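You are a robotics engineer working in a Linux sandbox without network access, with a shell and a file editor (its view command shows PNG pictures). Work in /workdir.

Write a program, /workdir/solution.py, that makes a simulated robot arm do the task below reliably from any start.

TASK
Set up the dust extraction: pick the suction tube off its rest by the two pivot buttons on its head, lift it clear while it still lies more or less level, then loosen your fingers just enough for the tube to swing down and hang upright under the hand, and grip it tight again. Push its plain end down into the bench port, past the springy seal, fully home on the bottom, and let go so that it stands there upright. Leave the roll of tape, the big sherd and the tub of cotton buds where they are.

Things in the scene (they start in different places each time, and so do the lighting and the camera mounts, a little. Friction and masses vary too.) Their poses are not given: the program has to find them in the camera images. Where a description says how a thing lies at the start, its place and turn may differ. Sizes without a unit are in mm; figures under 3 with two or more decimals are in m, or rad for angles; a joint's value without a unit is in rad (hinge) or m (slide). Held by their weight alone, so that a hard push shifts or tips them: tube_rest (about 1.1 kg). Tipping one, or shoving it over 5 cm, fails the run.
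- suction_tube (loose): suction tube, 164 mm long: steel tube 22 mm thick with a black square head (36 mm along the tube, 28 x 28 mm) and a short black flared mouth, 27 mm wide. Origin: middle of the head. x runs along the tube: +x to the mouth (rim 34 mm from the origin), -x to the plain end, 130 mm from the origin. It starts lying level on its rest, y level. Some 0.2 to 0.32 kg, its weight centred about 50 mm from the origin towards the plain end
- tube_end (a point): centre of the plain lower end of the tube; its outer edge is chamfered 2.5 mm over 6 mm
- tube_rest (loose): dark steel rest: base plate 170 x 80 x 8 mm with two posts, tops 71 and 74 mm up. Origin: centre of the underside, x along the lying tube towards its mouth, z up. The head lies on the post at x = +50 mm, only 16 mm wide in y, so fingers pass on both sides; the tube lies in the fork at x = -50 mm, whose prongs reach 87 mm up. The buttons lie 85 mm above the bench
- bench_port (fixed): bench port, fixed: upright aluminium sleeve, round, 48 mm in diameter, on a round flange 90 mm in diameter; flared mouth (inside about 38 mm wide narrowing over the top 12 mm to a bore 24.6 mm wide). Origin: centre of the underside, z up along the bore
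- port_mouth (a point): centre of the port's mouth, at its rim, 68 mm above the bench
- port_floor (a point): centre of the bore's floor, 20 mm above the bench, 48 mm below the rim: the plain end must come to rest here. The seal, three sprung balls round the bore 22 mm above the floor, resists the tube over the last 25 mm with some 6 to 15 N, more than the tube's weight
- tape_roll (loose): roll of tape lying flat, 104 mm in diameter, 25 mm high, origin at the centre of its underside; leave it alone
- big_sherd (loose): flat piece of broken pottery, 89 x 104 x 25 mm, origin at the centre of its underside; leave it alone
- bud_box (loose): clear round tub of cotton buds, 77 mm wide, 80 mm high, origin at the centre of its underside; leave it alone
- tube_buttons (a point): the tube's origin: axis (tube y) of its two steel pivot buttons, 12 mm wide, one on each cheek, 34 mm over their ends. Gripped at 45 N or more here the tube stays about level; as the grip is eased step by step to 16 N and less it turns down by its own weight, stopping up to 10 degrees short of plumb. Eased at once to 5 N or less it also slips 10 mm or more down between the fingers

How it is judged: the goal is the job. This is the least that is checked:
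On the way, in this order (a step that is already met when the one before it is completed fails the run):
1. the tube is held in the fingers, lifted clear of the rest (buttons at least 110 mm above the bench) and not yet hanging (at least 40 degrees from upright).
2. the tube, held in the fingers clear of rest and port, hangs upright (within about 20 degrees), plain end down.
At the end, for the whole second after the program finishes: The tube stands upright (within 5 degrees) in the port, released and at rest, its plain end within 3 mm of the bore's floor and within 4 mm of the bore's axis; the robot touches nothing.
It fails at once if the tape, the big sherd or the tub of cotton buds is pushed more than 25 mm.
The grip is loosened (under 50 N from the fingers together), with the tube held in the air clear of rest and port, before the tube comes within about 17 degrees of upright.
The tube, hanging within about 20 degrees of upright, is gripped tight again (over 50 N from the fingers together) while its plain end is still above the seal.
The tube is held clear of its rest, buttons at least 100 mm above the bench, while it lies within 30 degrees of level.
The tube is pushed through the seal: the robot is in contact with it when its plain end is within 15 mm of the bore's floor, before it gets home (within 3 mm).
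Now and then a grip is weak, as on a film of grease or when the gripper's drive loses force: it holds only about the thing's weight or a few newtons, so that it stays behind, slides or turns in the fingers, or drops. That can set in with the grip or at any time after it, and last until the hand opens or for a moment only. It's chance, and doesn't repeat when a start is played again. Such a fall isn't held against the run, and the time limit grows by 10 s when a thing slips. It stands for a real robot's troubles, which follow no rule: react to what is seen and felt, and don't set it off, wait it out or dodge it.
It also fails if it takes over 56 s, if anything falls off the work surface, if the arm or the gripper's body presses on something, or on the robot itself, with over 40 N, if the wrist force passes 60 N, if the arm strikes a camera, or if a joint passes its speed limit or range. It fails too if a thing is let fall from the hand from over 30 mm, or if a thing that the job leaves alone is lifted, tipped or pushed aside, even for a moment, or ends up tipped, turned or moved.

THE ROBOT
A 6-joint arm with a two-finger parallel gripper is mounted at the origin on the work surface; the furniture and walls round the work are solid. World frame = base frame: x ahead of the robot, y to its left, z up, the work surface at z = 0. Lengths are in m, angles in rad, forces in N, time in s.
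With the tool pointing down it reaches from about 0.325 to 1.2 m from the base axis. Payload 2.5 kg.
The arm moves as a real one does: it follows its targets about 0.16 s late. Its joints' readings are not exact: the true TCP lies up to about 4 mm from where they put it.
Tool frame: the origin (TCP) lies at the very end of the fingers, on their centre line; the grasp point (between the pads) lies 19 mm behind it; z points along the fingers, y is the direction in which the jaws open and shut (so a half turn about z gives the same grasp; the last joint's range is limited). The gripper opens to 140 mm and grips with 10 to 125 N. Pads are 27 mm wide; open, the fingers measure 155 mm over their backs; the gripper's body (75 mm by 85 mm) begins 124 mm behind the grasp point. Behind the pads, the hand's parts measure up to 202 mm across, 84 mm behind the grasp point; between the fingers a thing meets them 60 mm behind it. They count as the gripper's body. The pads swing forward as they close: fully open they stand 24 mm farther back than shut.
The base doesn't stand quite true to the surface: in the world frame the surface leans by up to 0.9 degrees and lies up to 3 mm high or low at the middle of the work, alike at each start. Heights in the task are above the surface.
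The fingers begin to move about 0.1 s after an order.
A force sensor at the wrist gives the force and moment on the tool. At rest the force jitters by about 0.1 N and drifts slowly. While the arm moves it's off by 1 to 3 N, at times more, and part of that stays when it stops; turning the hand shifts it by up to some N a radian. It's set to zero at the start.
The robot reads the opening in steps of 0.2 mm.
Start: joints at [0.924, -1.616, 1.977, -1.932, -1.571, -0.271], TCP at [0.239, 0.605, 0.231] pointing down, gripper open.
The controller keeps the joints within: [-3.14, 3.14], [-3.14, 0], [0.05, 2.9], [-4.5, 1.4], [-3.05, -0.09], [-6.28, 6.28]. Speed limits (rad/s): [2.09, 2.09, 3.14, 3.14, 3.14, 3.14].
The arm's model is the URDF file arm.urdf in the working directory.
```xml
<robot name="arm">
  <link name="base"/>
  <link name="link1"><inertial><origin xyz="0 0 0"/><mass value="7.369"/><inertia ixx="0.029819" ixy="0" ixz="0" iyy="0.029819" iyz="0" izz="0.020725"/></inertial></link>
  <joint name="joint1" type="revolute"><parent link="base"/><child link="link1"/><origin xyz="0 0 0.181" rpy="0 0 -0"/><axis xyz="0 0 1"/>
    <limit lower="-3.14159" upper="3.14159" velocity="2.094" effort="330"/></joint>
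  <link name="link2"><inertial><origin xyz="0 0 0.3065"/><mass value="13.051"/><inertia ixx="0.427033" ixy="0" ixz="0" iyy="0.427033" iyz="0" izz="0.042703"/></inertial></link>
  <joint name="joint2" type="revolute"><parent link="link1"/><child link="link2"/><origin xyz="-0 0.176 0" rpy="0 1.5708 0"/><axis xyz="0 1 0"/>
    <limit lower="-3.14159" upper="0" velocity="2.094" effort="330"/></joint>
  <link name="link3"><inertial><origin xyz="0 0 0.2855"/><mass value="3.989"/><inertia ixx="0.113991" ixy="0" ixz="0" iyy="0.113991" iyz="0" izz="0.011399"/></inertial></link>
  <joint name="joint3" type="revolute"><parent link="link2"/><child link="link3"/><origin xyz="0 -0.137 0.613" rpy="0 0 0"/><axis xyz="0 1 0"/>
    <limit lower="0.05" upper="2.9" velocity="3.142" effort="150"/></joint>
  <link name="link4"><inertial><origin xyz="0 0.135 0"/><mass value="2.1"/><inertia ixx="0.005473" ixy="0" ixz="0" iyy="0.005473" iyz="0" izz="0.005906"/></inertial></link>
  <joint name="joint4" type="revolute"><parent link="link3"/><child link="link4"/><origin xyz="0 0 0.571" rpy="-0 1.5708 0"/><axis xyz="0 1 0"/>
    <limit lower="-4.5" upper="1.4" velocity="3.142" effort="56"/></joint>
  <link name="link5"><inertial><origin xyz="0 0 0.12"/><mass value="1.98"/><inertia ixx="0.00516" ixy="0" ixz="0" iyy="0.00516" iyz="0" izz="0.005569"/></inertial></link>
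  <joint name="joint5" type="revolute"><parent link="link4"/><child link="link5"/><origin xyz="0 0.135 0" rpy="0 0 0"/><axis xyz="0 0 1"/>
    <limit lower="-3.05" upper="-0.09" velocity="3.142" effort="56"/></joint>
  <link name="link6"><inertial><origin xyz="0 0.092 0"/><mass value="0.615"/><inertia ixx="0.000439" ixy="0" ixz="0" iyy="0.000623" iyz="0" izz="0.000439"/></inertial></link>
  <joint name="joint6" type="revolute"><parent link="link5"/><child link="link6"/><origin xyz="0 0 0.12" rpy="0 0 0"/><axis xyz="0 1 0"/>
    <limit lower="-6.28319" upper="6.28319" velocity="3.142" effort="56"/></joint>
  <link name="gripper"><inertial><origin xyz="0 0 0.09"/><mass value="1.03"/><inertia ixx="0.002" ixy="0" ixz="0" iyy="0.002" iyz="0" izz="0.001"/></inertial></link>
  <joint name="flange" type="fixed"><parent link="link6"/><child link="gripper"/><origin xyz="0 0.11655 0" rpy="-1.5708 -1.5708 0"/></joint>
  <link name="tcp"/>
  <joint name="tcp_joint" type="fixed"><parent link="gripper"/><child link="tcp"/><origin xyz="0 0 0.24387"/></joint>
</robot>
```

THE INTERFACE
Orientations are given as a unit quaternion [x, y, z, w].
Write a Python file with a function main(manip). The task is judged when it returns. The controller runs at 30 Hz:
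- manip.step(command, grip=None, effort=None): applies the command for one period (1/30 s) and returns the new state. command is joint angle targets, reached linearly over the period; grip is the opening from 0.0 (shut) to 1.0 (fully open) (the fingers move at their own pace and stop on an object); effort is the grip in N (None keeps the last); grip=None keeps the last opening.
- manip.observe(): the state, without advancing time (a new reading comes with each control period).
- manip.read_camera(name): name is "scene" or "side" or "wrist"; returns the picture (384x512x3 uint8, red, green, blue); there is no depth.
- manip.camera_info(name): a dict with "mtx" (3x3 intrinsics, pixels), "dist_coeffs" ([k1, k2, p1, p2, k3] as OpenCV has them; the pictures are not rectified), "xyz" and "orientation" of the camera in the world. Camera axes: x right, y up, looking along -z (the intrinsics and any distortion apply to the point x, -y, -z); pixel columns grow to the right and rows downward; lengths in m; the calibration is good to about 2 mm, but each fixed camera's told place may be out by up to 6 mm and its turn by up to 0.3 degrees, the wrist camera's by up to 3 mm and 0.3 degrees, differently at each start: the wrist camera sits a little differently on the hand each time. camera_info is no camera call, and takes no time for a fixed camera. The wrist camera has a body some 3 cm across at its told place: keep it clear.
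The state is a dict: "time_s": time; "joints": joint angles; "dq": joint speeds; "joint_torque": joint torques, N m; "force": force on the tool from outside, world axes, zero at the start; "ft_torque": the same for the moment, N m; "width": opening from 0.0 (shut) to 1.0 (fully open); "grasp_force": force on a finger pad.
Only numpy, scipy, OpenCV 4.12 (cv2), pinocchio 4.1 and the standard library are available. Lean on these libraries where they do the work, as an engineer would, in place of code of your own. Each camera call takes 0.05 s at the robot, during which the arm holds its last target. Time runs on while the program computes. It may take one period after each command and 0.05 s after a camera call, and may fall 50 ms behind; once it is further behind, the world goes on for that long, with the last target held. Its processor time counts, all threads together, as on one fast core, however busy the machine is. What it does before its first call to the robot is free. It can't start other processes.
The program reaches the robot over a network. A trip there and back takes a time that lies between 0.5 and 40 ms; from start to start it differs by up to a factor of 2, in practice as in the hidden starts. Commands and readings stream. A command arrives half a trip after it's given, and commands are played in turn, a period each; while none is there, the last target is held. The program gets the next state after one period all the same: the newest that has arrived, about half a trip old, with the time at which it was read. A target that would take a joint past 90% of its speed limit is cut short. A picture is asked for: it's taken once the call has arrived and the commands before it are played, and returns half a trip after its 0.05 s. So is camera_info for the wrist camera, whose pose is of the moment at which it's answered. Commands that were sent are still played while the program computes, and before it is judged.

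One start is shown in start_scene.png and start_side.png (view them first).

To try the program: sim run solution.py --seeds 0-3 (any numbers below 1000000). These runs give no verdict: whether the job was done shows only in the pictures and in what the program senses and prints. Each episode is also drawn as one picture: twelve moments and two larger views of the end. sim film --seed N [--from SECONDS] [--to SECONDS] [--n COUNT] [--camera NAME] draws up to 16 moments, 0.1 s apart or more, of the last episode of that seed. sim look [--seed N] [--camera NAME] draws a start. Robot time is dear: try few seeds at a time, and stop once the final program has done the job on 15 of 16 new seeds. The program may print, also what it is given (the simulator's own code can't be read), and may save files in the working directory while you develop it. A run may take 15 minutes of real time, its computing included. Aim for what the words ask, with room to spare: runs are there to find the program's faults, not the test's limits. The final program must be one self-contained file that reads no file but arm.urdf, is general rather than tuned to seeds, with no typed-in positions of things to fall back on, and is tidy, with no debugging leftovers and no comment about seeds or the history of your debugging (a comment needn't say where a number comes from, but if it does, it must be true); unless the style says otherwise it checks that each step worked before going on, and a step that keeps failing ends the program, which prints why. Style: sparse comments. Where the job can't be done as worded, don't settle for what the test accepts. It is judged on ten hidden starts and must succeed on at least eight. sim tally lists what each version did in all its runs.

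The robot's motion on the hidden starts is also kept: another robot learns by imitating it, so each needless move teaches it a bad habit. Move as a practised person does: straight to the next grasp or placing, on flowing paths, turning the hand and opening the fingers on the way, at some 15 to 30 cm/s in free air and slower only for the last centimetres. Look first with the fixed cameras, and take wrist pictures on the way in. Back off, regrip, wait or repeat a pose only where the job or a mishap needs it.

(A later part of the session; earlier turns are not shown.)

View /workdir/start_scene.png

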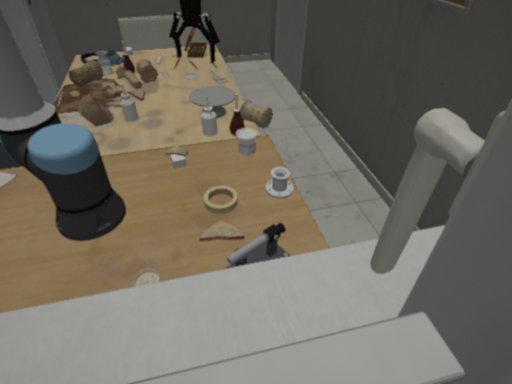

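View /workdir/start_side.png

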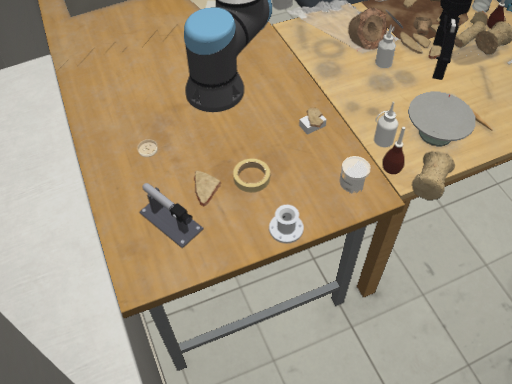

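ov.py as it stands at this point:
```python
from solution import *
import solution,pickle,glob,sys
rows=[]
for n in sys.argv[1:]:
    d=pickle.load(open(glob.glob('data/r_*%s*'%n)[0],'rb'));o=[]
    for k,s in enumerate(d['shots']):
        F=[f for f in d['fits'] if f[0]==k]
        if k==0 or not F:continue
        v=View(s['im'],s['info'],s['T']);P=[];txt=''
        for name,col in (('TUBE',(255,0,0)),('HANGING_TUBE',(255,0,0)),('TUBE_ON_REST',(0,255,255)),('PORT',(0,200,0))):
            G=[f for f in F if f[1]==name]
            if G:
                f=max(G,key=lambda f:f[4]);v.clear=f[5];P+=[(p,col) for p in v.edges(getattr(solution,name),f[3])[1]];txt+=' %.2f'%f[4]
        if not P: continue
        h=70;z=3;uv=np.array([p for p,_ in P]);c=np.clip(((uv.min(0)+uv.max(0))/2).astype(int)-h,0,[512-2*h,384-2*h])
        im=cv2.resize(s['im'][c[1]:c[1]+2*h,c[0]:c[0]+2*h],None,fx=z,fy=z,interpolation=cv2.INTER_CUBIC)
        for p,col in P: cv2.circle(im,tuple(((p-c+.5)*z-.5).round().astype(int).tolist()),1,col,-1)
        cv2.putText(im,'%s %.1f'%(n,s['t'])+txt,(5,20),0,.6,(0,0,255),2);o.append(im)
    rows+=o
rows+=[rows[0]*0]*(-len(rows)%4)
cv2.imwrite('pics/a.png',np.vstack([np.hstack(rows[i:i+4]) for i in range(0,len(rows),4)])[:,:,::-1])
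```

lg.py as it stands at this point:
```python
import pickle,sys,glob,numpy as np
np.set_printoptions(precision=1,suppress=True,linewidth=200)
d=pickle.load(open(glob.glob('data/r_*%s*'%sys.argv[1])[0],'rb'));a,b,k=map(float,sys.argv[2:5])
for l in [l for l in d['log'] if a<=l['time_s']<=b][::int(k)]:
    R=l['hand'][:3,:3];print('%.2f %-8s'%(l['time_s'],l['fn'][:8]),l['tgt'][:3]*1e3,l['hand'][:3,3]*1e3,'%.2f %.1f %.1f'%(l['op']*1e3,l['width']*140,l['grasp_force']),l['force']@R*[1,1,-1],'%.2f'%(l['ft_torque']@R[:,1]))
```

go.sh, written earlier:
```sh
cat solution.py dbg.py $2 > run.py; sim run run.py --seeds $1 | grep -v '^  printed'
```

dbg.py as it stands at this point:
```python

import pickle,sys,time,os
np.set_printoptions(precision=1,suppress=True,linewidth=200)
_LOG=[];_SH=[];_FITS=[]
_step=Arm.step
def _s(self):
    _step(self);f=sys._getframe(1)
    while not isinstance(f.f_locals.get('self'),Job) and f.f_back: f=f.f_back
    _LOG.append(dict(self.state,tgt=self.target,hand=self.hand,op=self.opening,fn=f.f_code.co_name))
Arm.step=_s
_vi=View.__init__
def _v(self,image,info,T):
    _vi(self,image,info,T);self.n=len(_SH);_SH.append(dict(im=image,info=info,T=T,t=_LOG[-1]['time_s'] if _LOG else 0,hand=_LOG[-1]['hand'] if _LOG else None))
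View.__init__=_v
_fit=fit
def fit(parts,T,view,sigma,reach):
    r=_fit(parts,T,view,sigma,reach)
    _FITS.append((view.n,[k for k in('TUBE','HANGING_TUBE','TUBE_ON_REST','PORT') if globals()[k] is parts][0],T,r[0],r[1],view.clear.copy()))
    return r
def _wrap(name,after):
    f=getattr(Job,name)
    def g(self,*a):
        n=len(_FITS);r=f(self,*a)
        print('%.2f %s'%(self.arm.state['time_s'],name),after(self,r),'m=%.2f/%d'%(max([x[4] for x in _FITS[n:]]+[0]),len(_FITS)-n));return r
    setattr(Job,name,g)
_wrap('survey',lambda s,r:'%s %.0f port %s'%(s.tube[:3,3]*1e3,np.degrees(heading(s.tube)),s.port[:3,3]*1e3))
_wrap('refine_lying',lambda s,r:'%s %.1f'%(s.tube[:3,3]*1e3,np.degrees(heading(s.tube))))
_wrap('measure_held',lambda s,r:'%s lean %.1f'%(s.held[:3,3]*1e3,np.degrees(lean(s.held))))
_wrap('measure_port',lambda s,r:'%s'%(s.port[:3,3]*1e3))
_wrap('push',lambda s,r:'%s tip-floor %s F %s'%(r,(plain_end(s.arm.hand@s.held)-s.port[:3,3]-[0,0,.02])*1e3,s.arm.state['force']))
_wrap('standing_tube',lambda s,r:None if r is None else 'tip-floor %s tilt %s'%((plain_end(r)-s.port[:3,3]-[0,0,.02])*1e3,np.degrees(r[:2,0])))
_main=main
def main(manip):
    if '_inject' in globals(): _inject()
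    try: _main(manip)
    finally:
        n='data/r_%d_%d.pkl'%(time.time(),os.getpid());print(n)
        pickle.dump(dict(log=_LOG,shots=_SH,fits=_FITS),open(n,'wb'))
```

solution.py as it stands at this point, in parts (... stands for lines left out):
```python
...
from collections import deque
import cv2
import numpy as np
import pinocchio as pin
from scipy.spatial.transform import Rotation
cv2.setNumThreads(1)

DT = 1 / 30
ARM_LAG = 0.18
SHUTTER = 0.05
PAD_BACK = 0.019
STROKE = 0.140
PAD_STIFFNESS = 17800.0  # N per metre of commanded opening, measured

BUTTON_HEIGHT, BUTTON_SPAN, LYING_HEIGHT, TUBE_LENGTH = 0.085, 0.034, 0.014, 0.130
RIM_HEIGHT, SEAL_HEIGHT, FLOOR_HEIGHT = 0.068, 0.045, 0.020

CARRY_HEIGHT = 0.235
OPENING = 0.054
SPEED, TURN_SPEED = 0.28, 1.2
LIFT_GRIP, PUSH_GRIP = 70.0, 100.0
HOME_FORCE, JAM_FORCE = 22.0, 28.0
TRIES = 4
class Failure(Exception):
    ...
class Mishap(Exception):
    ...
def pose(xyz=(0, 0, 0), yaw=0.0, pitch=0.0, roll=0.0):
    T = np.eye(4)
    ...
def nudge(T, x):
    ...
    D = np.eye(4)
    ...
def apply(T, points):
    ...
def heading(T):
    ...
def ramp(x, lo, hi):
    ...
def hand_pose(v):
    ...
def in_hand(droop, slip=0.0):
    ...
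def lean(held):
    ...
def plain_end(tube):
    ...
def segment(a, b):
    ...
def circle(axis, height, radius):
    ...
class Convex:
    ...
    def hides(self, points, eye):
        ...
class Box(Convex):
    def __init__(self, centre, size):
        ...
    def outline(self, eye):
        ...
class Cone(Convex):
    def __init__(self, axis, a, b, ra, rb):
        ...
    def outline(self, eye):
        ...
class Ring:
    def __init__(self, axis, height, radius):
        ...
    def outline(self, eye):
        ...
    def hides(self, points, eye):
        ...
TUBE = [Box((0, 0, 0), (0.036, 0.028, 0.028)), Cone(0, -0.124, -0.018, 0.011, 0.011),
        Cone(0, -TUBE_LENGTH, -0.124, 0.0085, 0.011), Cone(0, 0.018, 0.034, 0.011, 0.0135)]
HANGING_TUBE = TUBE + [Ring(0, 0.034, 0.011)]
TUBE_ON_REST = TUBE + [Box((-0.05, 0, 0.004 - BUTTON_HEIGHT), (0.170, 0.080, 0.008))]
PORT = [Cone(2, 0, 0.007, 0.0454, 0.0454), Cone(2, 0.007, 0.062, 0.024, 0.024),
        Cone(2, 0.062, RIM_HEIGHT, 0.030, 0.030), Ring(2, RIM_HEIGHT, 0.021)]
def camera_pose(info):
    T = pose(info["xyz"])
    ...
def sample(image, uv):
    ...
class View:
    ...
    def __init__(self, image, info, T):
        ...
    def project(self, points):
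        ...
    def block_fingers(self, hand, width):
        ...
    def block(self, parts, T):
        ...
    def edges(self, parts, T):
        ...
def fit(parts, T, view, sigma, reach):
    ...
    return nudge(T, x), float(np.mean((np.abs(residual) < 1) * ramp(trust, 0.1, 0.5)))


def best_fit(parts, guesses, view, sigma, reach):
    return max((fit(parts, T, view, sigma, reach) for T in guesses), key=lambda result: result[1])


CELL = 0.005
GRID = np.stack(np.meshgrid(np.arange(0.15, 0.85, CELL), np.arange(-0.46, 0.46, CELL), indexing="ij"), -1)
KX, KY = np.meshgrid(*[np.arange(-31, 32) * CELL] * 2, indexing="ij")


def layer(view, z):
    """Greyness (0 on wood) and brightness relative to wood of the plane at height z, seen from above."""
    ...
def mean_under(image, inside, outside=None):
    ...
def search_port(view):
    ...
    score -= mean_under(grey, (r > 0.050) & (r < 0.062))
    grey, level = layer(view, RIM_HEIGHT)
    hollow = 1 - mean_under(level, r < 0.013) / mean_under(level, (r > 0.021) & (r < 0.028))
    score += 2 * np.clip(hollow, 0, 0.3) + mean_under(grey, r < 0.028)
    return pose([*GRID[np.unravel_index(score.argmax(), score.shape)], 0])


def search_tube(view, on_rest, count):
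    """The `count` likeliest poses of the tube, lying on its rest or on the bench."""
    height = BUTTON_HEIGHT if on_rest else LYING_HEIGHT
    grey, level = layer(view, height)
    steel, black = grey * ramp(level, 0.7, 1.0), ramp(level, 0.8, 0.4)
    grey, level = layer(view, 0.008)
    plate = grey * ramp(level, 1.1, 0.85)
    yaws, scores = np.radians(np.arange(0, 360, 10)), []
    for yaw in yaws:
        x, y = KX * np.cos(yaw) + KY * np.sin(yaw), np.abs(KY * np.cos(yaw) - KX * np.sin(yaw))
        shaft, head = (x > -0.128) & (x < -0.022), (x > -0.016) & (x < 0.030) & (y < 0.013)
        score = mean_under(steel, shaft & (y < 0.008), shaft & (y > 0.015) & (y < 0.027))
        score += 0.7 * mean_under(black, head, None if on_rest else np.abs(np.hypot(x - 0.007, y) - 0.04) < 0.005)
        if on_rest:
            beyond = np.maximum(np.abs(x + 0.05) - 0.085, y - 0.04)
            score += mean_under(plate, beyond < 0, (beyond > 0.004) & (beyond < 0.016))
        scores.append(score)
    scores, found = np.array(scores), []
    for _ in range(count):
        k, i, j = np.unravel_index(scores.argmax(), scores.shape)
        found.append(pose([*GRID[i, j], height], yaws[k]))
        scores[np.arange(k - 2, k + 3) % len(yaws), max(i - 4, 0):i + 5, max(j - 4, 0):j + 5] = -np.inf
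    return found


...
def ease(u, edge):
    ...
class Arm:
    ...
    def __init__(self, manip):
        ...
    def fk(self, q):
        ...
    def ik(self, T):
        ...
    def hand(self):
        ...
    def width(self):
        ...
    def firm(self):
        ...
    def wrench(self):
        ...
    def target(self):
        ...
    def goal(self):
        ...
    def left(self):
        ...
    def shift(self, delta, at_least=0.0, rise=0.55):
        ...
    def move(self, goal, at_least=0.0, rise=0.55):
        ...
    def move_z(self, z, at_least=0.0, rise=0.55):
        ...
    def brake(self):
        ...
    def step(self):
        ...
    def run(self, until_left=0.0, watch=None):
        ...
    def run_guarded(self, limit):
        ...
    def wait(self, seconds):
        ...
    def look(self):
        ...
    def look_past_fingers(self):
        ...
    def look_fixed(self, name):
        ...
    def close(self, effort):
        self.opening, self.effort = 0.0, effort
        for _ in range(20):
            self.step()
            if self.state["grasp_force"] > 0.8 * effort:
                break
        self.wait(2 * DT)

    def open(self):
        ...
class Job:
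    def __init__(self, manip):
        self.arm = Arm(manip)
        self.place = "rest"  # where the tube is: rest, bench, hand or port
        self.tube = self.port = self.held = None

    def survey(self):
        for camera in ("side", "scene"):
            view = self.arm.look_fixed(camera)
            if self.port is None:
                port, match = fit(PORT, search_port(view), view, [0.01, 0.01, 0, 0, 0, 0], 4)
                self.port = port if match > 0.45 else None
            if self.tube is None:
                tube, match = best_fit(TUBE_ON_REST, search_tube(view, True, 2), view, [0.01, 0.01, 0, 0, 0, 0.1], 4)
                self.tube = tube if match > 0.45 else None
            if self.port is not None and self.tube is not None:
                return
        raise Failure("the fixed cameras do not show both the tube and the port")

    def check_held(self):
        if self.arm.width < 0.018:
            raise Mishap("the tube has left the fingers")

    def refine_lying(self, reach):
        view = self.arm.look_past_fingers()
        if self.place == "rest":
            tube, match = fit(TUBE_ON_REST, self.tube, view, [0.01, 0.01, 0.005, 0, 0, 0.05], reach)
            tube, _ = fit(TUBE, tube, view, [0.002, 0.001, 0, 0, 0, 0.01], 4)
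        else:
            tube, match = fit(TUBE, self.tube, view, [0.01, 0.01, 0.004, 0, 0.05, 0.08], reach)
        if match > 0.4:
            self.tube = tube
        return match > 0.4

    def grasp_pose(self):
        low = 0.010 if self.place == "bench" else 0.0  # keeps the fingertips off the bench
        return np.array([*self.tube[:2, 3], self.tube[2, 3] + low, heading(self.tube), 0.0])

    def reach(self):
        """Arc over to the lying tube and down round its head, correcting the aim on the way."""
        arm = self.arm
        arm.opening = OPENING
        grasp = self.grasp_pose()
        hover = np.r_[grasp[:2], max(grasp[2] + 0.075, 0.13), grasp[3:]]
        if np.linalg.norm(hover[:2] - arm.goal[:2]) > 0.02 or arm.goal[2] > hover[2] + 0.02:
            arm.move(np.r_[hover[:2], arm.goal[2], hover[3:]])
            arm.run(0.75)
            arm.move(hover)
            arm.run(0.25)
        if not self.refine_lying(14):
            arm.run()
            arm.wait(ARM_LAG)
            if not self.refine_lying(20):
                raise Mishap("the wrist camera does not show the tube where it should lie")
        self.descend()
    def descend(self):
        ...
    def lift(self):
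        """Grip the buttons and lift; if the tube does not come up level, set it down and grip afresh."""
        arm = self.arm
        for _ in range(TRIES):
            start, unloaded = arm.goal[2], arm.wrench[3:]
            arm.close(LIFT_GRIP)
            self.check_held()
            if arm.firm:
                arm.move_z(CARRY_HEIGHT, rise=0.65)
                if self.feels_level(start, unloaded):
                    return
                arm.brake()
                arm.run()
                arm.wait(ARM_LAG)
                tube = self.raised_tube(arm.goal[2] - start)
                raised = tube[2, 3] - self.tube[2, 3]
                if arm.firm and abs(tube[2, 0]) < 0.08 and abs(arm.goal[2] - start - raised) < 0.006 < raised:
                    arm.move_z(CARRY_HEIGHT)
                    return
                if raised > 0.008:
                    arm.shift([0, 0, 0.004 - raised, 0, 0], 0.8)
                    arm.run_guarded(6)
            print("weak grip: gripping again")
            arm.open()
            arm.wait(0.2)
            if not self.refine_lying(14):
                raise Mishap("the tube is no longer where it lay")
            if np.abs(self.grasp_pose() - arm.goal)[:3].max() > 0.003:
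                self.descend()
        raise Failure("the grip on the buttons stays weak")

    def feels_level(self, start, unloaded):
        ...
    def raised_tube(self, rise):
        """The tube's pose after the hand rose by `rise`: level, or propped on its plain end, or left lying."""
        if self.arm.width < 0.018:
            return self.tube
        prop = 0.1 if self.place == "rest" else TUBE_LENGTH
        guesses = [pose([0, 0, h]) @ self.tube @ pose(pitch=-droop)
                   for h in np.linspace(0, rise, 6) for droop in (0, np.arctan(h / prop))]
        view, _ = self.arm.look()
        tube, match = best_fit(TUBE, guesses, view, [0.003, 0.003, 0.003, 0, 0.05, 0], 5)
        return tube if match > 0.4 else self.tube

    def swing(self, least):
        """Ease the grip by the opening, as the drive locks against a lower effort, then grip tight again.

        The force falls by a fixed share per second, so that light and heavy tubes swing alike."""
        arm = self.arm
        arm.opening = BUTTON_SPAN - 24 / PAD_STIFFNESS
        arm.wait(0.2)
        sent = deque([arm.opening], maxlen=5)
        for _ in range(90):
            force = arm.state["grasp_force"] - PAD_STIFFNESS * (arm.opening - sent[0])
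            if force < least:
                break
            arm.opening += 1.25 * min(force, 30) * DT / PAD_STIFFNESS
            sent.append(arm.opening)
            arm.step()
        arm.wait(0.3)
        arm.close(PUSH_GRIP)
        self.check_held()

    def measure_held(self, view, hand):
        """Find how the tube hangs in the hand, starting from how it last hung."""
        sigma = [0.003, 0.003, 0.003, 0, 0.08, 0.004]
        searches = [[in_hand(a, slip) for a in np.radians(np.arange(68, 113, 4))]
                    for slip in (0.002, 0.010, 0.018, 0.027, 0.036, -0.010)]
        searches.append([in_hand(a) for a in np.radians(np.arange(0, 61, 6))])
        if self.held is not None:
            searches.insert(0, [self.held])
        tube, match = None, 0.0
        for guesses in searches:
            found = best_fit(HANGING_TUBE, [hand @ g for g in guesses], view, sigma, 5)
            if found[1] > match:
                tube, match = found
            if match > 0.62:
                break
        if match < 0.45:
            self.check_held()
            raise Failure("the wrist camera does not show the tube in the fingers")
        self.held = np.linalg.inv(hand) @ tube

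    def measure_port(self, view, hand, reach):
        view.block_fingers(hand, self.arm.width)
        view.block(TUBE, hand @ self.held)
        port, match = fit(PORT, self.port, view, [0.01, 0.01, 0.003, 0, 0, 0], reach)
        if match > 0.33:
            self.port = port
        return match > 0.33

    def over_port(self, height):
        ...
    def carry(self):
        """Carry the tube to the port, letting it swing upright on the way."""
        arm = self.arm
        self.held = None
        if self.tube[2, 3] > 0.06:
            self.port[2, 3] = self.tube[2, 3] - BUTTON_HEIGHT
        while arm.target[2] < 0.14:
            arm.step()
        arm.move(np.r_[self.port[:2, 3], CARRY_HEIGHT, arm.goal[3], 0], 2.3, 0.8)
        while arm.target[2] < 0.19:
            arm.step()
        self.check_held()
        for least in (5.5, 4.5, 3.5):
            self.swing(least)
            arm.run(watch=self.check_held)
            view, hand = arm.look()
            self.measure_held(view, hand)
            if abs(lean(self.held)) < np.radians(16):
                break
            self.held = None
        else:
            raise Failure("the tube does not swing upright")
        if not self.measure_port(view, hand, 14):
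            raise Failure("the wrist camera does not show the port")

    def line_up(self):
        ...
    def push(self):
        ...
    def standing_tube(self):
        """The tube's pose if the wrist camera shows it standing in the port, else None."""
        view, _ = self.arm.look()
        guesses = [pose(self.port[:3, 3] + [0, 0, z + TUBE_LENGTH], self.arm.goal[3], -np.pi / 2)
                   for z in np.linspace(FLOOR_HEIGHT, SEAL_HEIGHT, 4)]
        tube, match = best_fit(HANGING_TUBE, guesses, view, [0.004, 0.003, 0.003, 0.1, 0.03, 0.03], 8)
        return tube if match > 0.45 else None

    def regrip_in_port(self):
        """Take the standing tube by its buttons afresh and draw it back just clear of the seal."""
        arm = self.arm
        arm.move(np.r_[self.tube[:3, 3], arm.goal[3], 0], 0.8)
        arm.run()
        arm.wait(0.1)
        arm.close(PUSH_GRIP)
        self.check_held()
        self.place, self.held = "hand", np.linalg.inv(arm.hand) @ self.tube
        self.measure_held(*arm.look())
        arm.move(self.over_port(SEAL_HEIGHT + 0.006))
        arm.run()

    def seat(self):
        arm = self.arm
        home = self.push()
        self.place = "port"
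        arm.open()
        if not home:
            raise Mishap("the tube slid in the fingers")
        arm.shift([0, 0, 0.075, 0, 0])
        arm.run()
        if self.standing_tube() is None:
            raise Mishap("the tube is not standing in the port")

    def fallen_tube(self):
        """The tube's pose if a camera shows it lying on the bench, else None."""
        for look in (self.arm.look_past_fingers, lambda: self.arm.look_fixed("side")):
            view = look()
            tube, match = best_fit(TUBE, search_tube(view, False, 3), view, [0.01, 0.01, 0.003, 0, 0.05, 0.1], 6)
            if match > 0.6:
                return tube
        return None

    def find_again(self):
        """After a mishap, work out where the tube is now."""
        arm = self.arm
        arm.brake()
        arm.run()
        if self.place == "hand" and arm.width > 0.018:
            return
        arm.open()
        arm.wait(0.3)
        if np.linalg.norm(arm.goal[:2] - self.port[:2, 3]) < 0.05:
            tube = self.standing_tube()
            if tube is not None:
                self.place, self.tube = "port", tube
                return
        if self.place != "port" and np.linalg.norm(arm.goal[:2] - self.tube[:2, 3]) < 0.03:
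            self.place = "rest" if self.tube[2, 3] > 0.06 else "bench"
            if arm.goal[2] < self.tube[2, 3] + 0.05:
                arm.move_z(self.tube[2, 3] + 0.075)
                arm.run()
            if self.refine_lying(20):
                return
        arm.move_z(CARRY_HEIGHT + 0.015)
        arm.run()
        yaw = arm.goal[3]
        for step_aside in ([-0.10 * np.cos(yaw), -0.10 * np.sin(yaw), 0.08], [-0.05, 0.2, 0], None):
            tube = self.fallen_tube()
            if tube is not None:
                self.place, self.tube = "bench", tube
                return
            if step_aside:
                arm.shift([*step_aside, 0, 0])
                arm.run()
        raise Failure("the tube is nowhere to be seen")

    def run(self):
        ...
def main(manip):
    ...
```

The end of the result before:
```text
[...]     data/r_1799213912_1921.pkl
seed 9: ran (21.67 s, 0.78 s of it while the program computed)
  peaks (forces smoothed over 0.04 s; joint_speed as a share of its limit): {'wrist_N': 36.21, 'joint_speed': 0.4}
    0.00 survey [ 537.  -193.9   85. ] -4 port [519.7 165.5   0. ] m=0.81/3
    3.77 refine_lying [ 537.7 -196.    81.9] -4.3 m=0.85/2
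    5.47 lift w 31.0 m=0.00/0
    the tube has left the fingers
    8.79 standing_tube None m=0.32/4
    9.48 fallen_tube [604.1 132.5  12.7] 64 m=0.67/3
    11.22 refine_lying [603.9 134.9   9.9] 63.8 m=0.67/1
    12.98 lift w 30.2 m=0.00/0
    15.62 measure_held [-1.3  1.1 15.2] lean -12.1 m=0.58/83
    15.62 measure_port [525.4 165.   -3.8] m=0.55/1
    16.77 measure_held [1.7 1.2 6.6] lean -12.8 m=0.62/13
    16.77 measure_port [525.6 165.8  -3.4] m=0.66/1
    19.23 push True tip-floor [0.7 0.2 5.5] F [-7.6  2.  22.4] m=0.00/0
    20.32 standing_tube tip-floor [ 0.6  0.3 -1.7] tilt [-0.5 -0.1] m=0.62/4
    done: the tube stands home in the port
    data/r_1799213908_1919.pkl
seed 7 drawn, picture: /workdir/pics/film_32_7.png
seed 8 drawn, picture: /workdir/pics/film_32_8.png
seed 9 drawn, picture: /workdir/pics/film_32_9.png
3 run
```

```bash
cd /workdir; python ov.py _1921 _1919; python lg.py _1921 10.4 13 3
```

View /workdir/pics/a.png

```text
10.40 descend  [641.8  32.6  23.6] [641.9  32.5  41.8] 54.00 54.1 0.0 [ 0.2 -1.7 -0.8] 0.01
10.50 descend  [641.8  32.6  21.5] [641.7  32.6  30. ] 54.00 54.1 0.0 [-0.4 -1.1 -1.3] -0.00
10.60 lift     [641.8  32.6  21.5] [641.6  32.6  24.2] 0.00 54.1 0.0 [ 0.2 -0.9 -0.4] -0.01
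10.70 lift     [641.8  32.6  21.5] [641.7  32.6  22.2] 0.00 50.0 0.0 [-0.1 -0.9 -0. ] -0.00
10.80 lift     [641.8  32.6  21.5] [641.8  32.6  21.7] 0.00 26.3 46.7 [-2.7 -2.6 18.8] -1.03
10.90 lift     [641.8  32.6  21.5] [642.2  32.5  21.9] 0.00 25.5 68.9 [-1.4 -1.8  7.7] -0.59
11.00 feels_le [641.8  32.6  22. ] [642.2  32.5  21.9] 0.00 25.5 68.9 [-1.6 -1.8  8. ] -0.64
11.10 feels_le [641.8  32.6  25.6] [642.1  32.5  22.2] 0.00 25.5 68.3 [ 0.4 -0.5 -0.8] 0.10
11.20 feels_le [641.8  32.6  34.7] [641.6  32.6  24.1] 0.00 25.5 68.2 [-0.3 -1.  -2.9] 0.10
11.30 feels_le [641.8  32.6  50.4] [641.5  32.6  30.5] 0.00 25.5 68.2 [ 0.1 -0.9 -2.9] 0.11
11.40 feels_le [641.8  32.6  72.3] [641.5  32.6  42.6] 0.00 25.5 68.2 [ 0.1 -0.5 -3.5] 0.13
11.50 carry    [641.8  32.6  98.6] [641.6  32.6  60.8] 0.00 25.5 68.3 [ 0.5 -0.5 -3.2] 0.11
11.60 carry    [641.8  32.6 126.5] [641.9  32.5  84.1] 0.00 25.5 68.3 [ 0.5 -1.  -2.1] 0.12
11.70 carry    [641.8  32.6 154.5] [642.2  32.5 110.5] 0.00 25.5 68.3 [-0.2 -0.4 -2.3] 0.12
11.80 carry    [641.6  32.3 181.1] [642.3  32.5 138. ] 0.00 25.5 68.3 [-0.2 -0.  -1.5] 0.12
11.90 swing    [640.8  31.1 203.7] [642.3  32.3 165. ] 32.65 25.5 68.3 [-0.4 -0.6 -1.1] 0.13
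12.00 swing    [638.9  28.6 220.2] [641.7  31.5 189.4] 32.65 29.6 0.0 [ 0.3 -1.7  0.3] -0.01
12.10 swing    [635.7  24.3 230. ] [640.3  29.6 209.2] 32.65 32.6 0.0 [ 0.7 -1.6  0.6] 0.04
12.20 swing    [631.3  18.3 234.2] [637.7  26.2 222.8] 32.65 32.6 0.0 [-0.1 -1.2  1. ] 0.04
12.30 swing    [625.7  10.7 235. ] [633.9  21.2 230.4] 32.65 32.6 0.0 [ 0.1 -1.2  0.9] 0.03
12.40 swing    [619.3   2.1 235. ] [628.8  14.6 233.7] 0.00 32.6 0.0 [ 0.5 -0.4  0.2] 0.03
12.50 swing    [612.5  -7.  235. ] [622.9   6.7 234.7] 0.00 28.5 0.0 [ 0.4 -0.8  0.2] 0.02
12.60 swing    [605.7 -16.1 235. ] [616.4  -1.9 234.9] 0.00 4.1 0.0 [-0.1 -0.6 -0.3] 0.00
12.70 swing    [599.  -25.2 235. ] [609.7 -10.9 235. ] 0.00 0.0 0.0 [ 0.2 -0.9 -0.1] 0.00
12.80 swing    [592.2 -34.3 235. ] [603. -20. 235.] 0.00 0.0 0.0 [ 0.2 -0.5  0.4] -0.00
12.90 swing    [585.4 -43.5 235. ] [596.2 -29.1 235. ] 0.00 0.0 0.0 [ 0.7 -0.7 -0.5] 0.01
13.00 swing    [578.7 -52.6 235. ] [589.4 -38.2 235. ] 0.00 0.0 0.0 [ 0.2 -0.4 -0.5] 0.01
```

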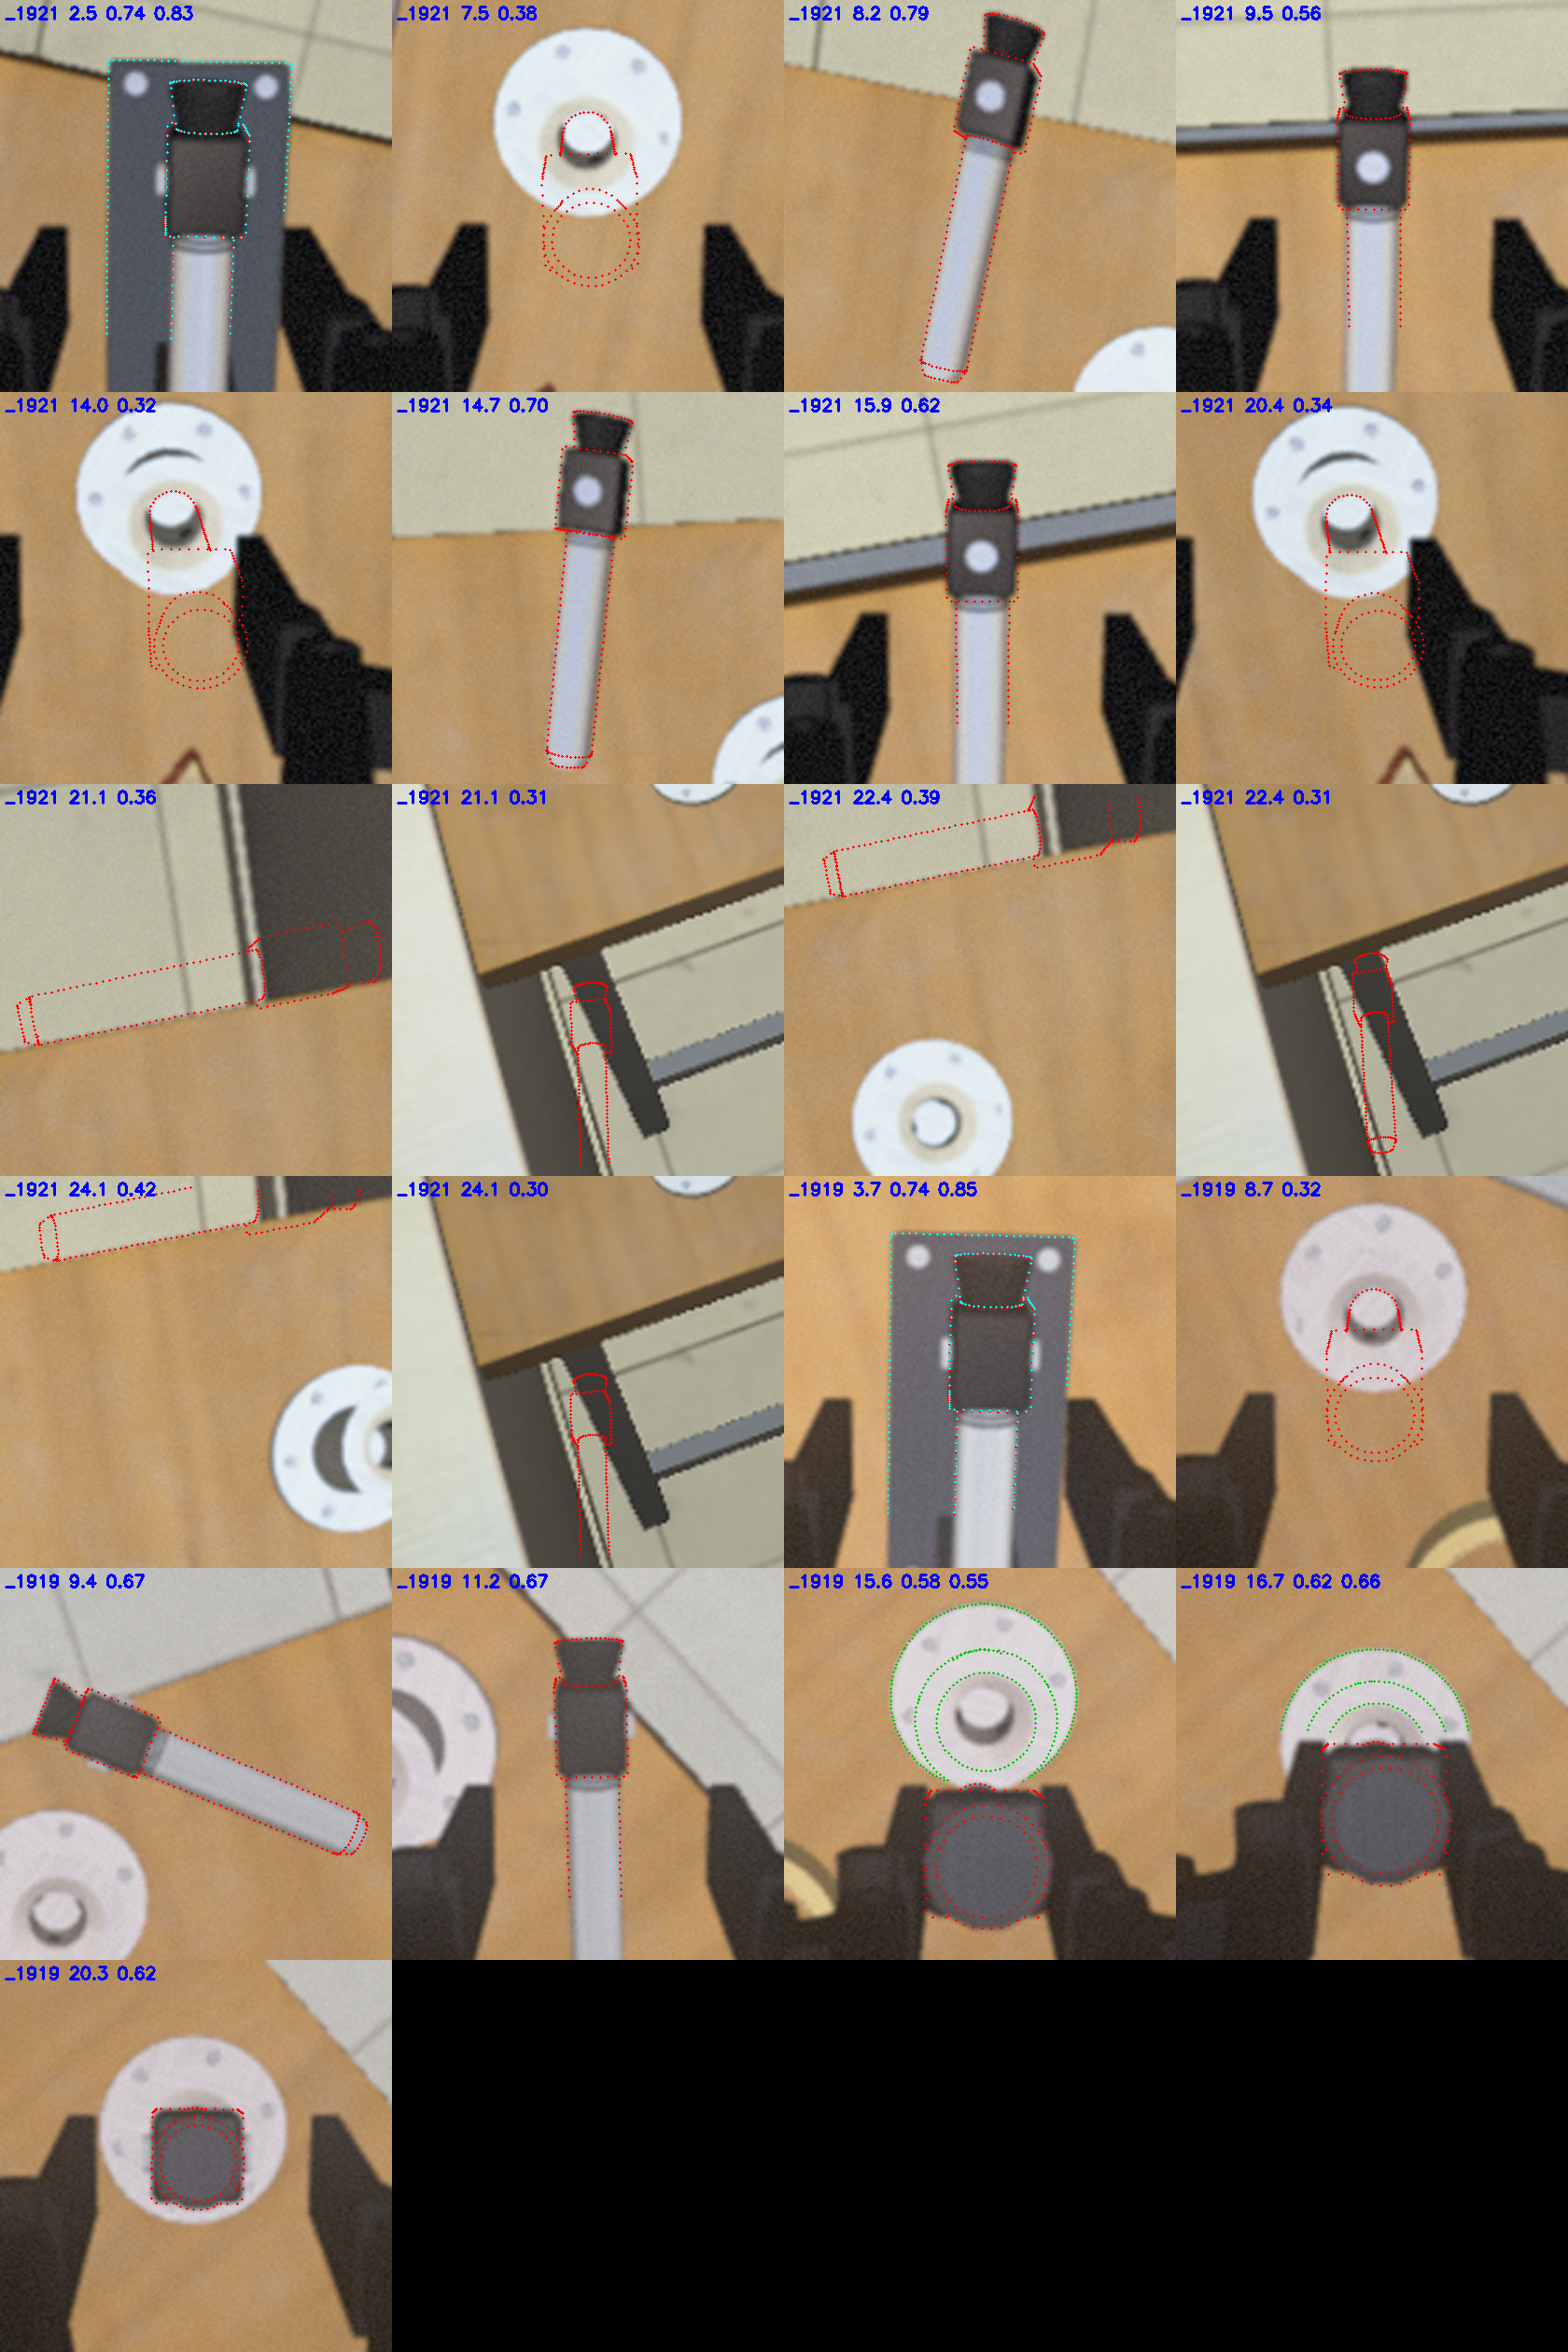

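```bash
cd /workdir; python - <<'E'
exec(open('ed.py').read())
rep("PAD_STIFFNESS = 17800.0  # N per metre of commanded opening, measured","ORDER_STIFFNESS, READING_STIFFNESS = 17800.0, 22000.0  # measured pad force per metre of opening, ordered and read\nEMPTY = 0.018")
s=s.replace("PAD_STIFFNESS","ORDER_STIFFNESS").replace("width < 0.018","width < EMPTY").replace("width > 0.018","width > EMPTY")
rep("BUTTON_HEIGHT, BUTTON_SPAN, LYING_HEIGHT, TUBE_LENGTH = 0.085, 0.034, 0.014, 0.130","BUTTON_HEIGHT, BUTTON_SPAN, TUBE_LENGTH, MOUTH_LENGTH = 0.085, 0.034, 0.130, 0.034")
rep('''def search_tube(view, on_rest, count):
    """The `count` likeliest poses of the tube, lying on its rest or on the bench."""
    height = BUTTON_HEIGHT if on_rest else LYING_HEIGHT
''','''def search_tube(view, height, on_rest, count):
    """The `count` likeliest poses of the tube lying level at this height."""
''')
rep('''                tube, match = best_fit(TUBE_ON_REST, search_tube(view, True, 2), view, [0.01, 0.01, 0, 0, 0, 0.1], 4)''','''                guesses = search_tube(view, BUTTON_HEIGHT, True, 2)
                tube, match = best_fit(TUBE_ON_REST, guesses, view, [0.01, 0.01, 0, 0, 0, 0.1], 4)''')
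rep('''CELL = 0.005''','''def button_on_top(view, tube):
    spots = np.array([[[x, y, 0.015] for y in np.linspace(-0.008, 0.008, 9)] for x in (0, -0.013, 0.013)])
    middle, *ends = sample(view.image, view.project(apply(tube, spots))).mean(-1)
    return np.percentile(middle, 70) > np.median(ends) + 45


CELL = 0.005''')
rep('''            if self.state["grasp_force"] > 0.8 * effort:''','''            if self.state["grasp_force"] > 0.8 * effort or self.width < EMPTY:''')
rep('''        self.place = "rest"  # where the tube is: rest, bench, hand or port
''','''        self.place = "rest"  # where the tube is: rest, bench, hand or port
        self.pivot = 0.0  # where along the tube it is gripped
''')
between("    def refine_lying","    def reach",'''    def refine_lying(self, reach):
        view = self.arm.look_past_fingers()
        if self.place == "rest":
            tube, match = fit(TUBE_ON_REST, self.tube, view, [0.01, 0.01, 0.005, 0, 0, 0.05], reach)
            if match > 0.4:
                self.port[2, 3] = tube[2, 3] - BUTTON_HEIGHT
                tube, match = fit(TUBE, tube, view, [0.005, 0.002, 0, 0, 0, 0.02], 10)
        else:
            tube, match = fit(TUBE, self.tube, view, [0.01, 0.01, 0.004, 0, 0.05, 0.08], reach)
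        if match > 0.4:
            # A tube that has fallen with a button up cannot be taken by the buttons: it turns on its mouth's rim.
            self.tube, self.pivot = tube, MOUTH_LENGTH + 0.002 if button_on_top(view, tube) else 0.0
        return match > 0.4

    @property
    def short(self):
        """How far short of the tube's axis the grasp stops, to keep the fingertips off the bench."""
        return np.clip(0.035 - self.tube[2, 3], 0, 0.010)

    @property
    def carry_height(self):
        return CARRY_HEIGHT + self.short + self.pivot

    def grasp_pose(self):
        return np.r_[apply(self.tube, [self.pivot, 0, 0]) + [0, 0, self.short], heading(self.tube), 0.0]

''')
rep('''                arm.move_z(CARRY_HEIGHT, rise=0.65)
                if self.feels_level(start, unloaded):''','''                arm.move_z(self.carry_height, rise=0.65)
                if self.pivot or self.feels_level(start, unloaded):''')
rep("                    arm.move_z(CARRY_HEIGHT)\n","                    arm.move_z(self.carry_height)\n")
rep('''        arm.opening = BUTTON_SPAN - 24 / ORDER_STIFFNESS
''','''        span = min(BUTTON_SPAN, arm.width + arm.state["grasp_force"] / READING_STIFFNESS)
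        arm.opening = span - 24 / ORDER_STIFFNESS
''')
between("    def measure_held","    def measure_port",'''    def measure_held(self, view, hand):
        """Find how the tube hangs in the hand: as it last did, or as it should, or else slipped or hardly swung."""
        depth, hanging = self.short + self.pivot + 0.002, np.radians(np.arange(68, 113, 4))
        searches = [([self.held], 0.0)] if self.held is not None else []
        searches += [([in_hand(a, depth + slip) for a in hanging], 0.1 if slip > 0.02 else 0.0)
                     for slip in (0, 0.008, 0.016, -0.010, 0.025, 0.034, 0.042)]
        searches.append(([in_hand(a, self.short) @ pose([-self.pivot, 0, 0])
                          for a in np.radians(np.arange(0, 65, 4))], 0.0))
        tube, match = None, 0.0
        for guesses, twist in searches:
            sigma = [0.003, 0.003, 0.003, twist, 0.08, 0.004 + 0.2 * twist]
            found = best_fit(HANGING_TUBE, [hand @ g for g in guesses], view, sigma, 5)
            if found[1] > match:
                tube, match = found
            if match > 0.62:
                break
        if match < 0.45:
            self.check_held()
            raise Failure("the wrist camera does not show the tube in the fingers")
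        self.held = np.linalg.inv(hand) @ tube

''')
between("        if self.tube[2, 3] > 0.06:\n            self.port","        self.check_held()\n        for least",'''        while arm.target[2] < 0.14 + self.pivot:
            arm.step()
        arm.move(np.r_[self.port[:2, 3], self.carry_height, arm.goal[3], 0], 2.3, 0.8)
        while arm.target[2] < self.carry_height - 0.045:
            arm.step()
''')
rep("0.1, 0.03, 0.03], 8)\n        return tube if match > 0.45","0.1, 0.03, 0.03], 8)\n        return tube if match > 0.47")
rep('''        self.place, self.held = "hand", np''','''        self.place, self.pivot, self.held = "hand", 0.0, np''')
rep('''        if self.standing_tube() is None:
            raise Mishap("the tube is not standing in the port")''','''        tube = self.standing_tube()
        if tube is None or plain_end(tube)[2] > self.port[2, 3] + FLOOR_HEIGHT + 0.010:
            raise Mishap("the tube is not standing home in the port")''')
between("    def fallen_tube","    def find_again",'''    def fallen_tube(self):
        """The tube's pose if a camera shows it lying on the bench, on its rest or propped up, else None."""
        for look in (self.arm.look_past_fingers, lambda: self.arm.look_fixed("side")):
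            view = look()
            for height, tilts in ((0.014, [0]), (BUTTON_HEIGHT, [0, -0.4, 0.4]), (0.035, [0, -0.25, 0.25])):
                guesses = [T @ pose(pitch=tilt) for T in search_tube(view, height, False, 3) for tilt in tilts]
                tube, match = best_fit(TUBE, guesses, view, [0.01, 0.01, 0.004, 0, 0.05, 0.1], 6)
                if match > 0.6:
                    return tube
        return None

''')
between('''        if self.place != "port" and np.linalg''',"        arm.move_z(CARRY_HEIGHT + 0.015)",'''        if self.place != "port" and np.linalg.norm(arm.goal[:2] - self.grasp_pose()[:2]) < 0.03:
            self.place = "bench" if self.place == "hand" else self.place
            if arm.goal[2] < self.tube[2, 3] + 0.05:
                arm.move_z(self.tube[2, 3] + 0.075)
                arm.run()
            if self.refine_lying(20):
                return
''')
rep("arm.move_z(CARRY_HEIGHT + 0.015)","arm.move_z(max(arm.goal[2], CARRY_HEIGHT))")
save()
E
sed -i "s/'%s %.1f'%(s.tube\[:3,3\]\*1e3,np.degrees(heading(s.tube)))/'%s %.1f pivot %s m2 %.2f'%(s.tube[:3,3]*1e3,np.degrees(heading(s.tube)),s.pivot,_FITS[-1][4])/" dbg.py
bash go.sh 8 i1.py
(cat inj.py; echo 'WHEN,DUR,GAP=0.25,99,0.03387') > i2.py;  bash go.sh 11 i2.py
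(cat inj.py; echo 'WHEN,DUR,GAP=3.3,99,0.03385') > i3.py;  bash go.sh 12 i3.py
```

```text
seed 8: ran (19.51 s, 0.41 s of it while the program computed)
  peaks (forces smoothed over 0.04 s; joint_speed as a share of its limit): {'wrist_N': 32.86, 'joint_speed': 0.37}
    0.00 survey [570.3 237.7  85. ] 26 port [ 540.3 -104.3    0. ] m=0.79/3
    2.50 refine_lying [569.9 241.7  79.5] 26.1 pivot 0.0 m2 0.74 m=0.80/2
    4.20 lift w 31.1 m=0.00/0
    the tube has left the fingers
    7.17 standing_tube None m=0.36/4
    7.80 fallen_tube [650.    3.9  11.5] 1 m=0.80/3
    9.04 refine_lying [647.8   4.1   9.7] 1.0 pivot 0.0 m2 0.62 m=0.62/1
    10.81 lift w 30.2 m=0.00/0
    13.70 measure_held [-0.4 -0.6 12.3] lean -6.4 m=0.70/12
    13.70 measure_port [544.4 -99.1  -3.6] m=0.66/1
    14.53 measure_held [-0.4 -0.7 12.3] lean -6.5 m=0.70/1
    14.53 measure_port [544.9 -98.9  -2.1] m=0.67/1
    17.07 push True tip-floor [ 1.2 -0.4 -3.5] F [-3.4  5.2 22.5] m=0.00/0
    18.16 standing_tube tip-floor [-1.6  0.1 -2.2] tilt [1.  0.1] m=0.60/4
    done: the tube stands home in the port
    data/r_1799214000_2018.pkl
seed 8 drawn, picture: /workdir/pics/film_33_8.png
1 run
seed 11: ran (15.96 s, 0.24 s of it while the program computed)
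  peaks (forces smoothed over 0.04 s; joint_speed as a share of its limit): {'wrist_N': 28.91, 'joint_speed': 0.28}
    0.00 survey [538.9  37.4  85. ] -44 port [ 410.1 -161.8    0. ] m=0.83/3
    2.97 refine_lying [533.2  41.   79.1] -44.2 pivot 0.0 m2 0.65 m=0.81/2
    4.99 raised_tube [531.   41.8 113.4] 0.30 hand 117.3 m=0.64/12
    weak grip: gripping again
    6.26 refine_lying [530.4  39.9  76.3] -45.3 pivot 0.0 m2 0.74 m=0.74/2
    7.92 lift w 31.3 m=0.74/14
    10.38 measure_held [-0.9  1.2  0.7] lean -3.7 m=0.71/12
    10.38 measure_port [ 405.  -155.9   -7.8] m=0.65/1
    11.20 measure_held [-0.9  1.2  0.3] lean -4.0 m=0.72/1
    11.20 measure_port [ 405.7 -156.1   -7.1] m=0.63/1
    13.57 push True tip-floor [ 1.1 -1.1 -1.1] F [-1.7  1.5 21.6] m=0.00/0
    14.66 standing_tube tip-floor [ 4.8 -2.6 -1. ] tilt [-1.2  0.5] m=0.59/4
    done: the tube stands home in the port
    data/r_1799214020_2042.pkl
seed 11 drawn, picture: /workdir/pics/film_34_11.png
1 run
seed 12: ran (18.78 s, 0.46 s of it while the program computed)
  peaks (forces smoothed over 0.04 s; joint_speed as a share of its limit): {'wrist_N': 30.64, 'joint_speed': 0.33}
    0.00 survey [ 537.9 -244.7   85. ] -26 port [417.9 308.2   0. ] m=0.80/3
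    3.93 refine_lying [ 540.6 -241.8   83.5] -26.1 pivot 0.0 m2 0.77 m=0.84/2
    5.63 lift w 30.8 m=0.00/0
    8.57 measure_held [-1.1 -0.4  4. ] lean -0.5 m=0.81/12
    8.57 measure_port [422.5 311.2  -1.6] m=0.63/1
    9.39 measure_held [-1.6 -0.3  4.6] lean -0.2 m=0.88/1
    9.39 measure_port [422.6 311.   -1.8] m=0.61/1
    10.59 push False tip-floor [-0.2 -0.1 21. ] F [ 0.1  0.3 -1.9] m=0.00/0
    the tube slid in the fingers
    11.45 standing_tube tip-floor [ 2.2 -2.2  5. ] tilt [1.2 0.6] m=0.58/4
    12.72 measure_held [ -2.6  -0.9 -10.5] lean -14.8 m=0.69/49
    16.39 push True tip-floor [ 0.2  0.9 -0.6] F [-9.8  4.7 20.5] m=0.00/0
    17.48 standing_tube tip-floor [ 6.1 -3.1 -0.7] tilt [-1.   0.8] m=0.57/4
    done: the tube stands home in the port
    data/r_1799214048_2067.pkl
seed 12 drawn, picture: /workdir/pics/film_35_12.png
1 run
```

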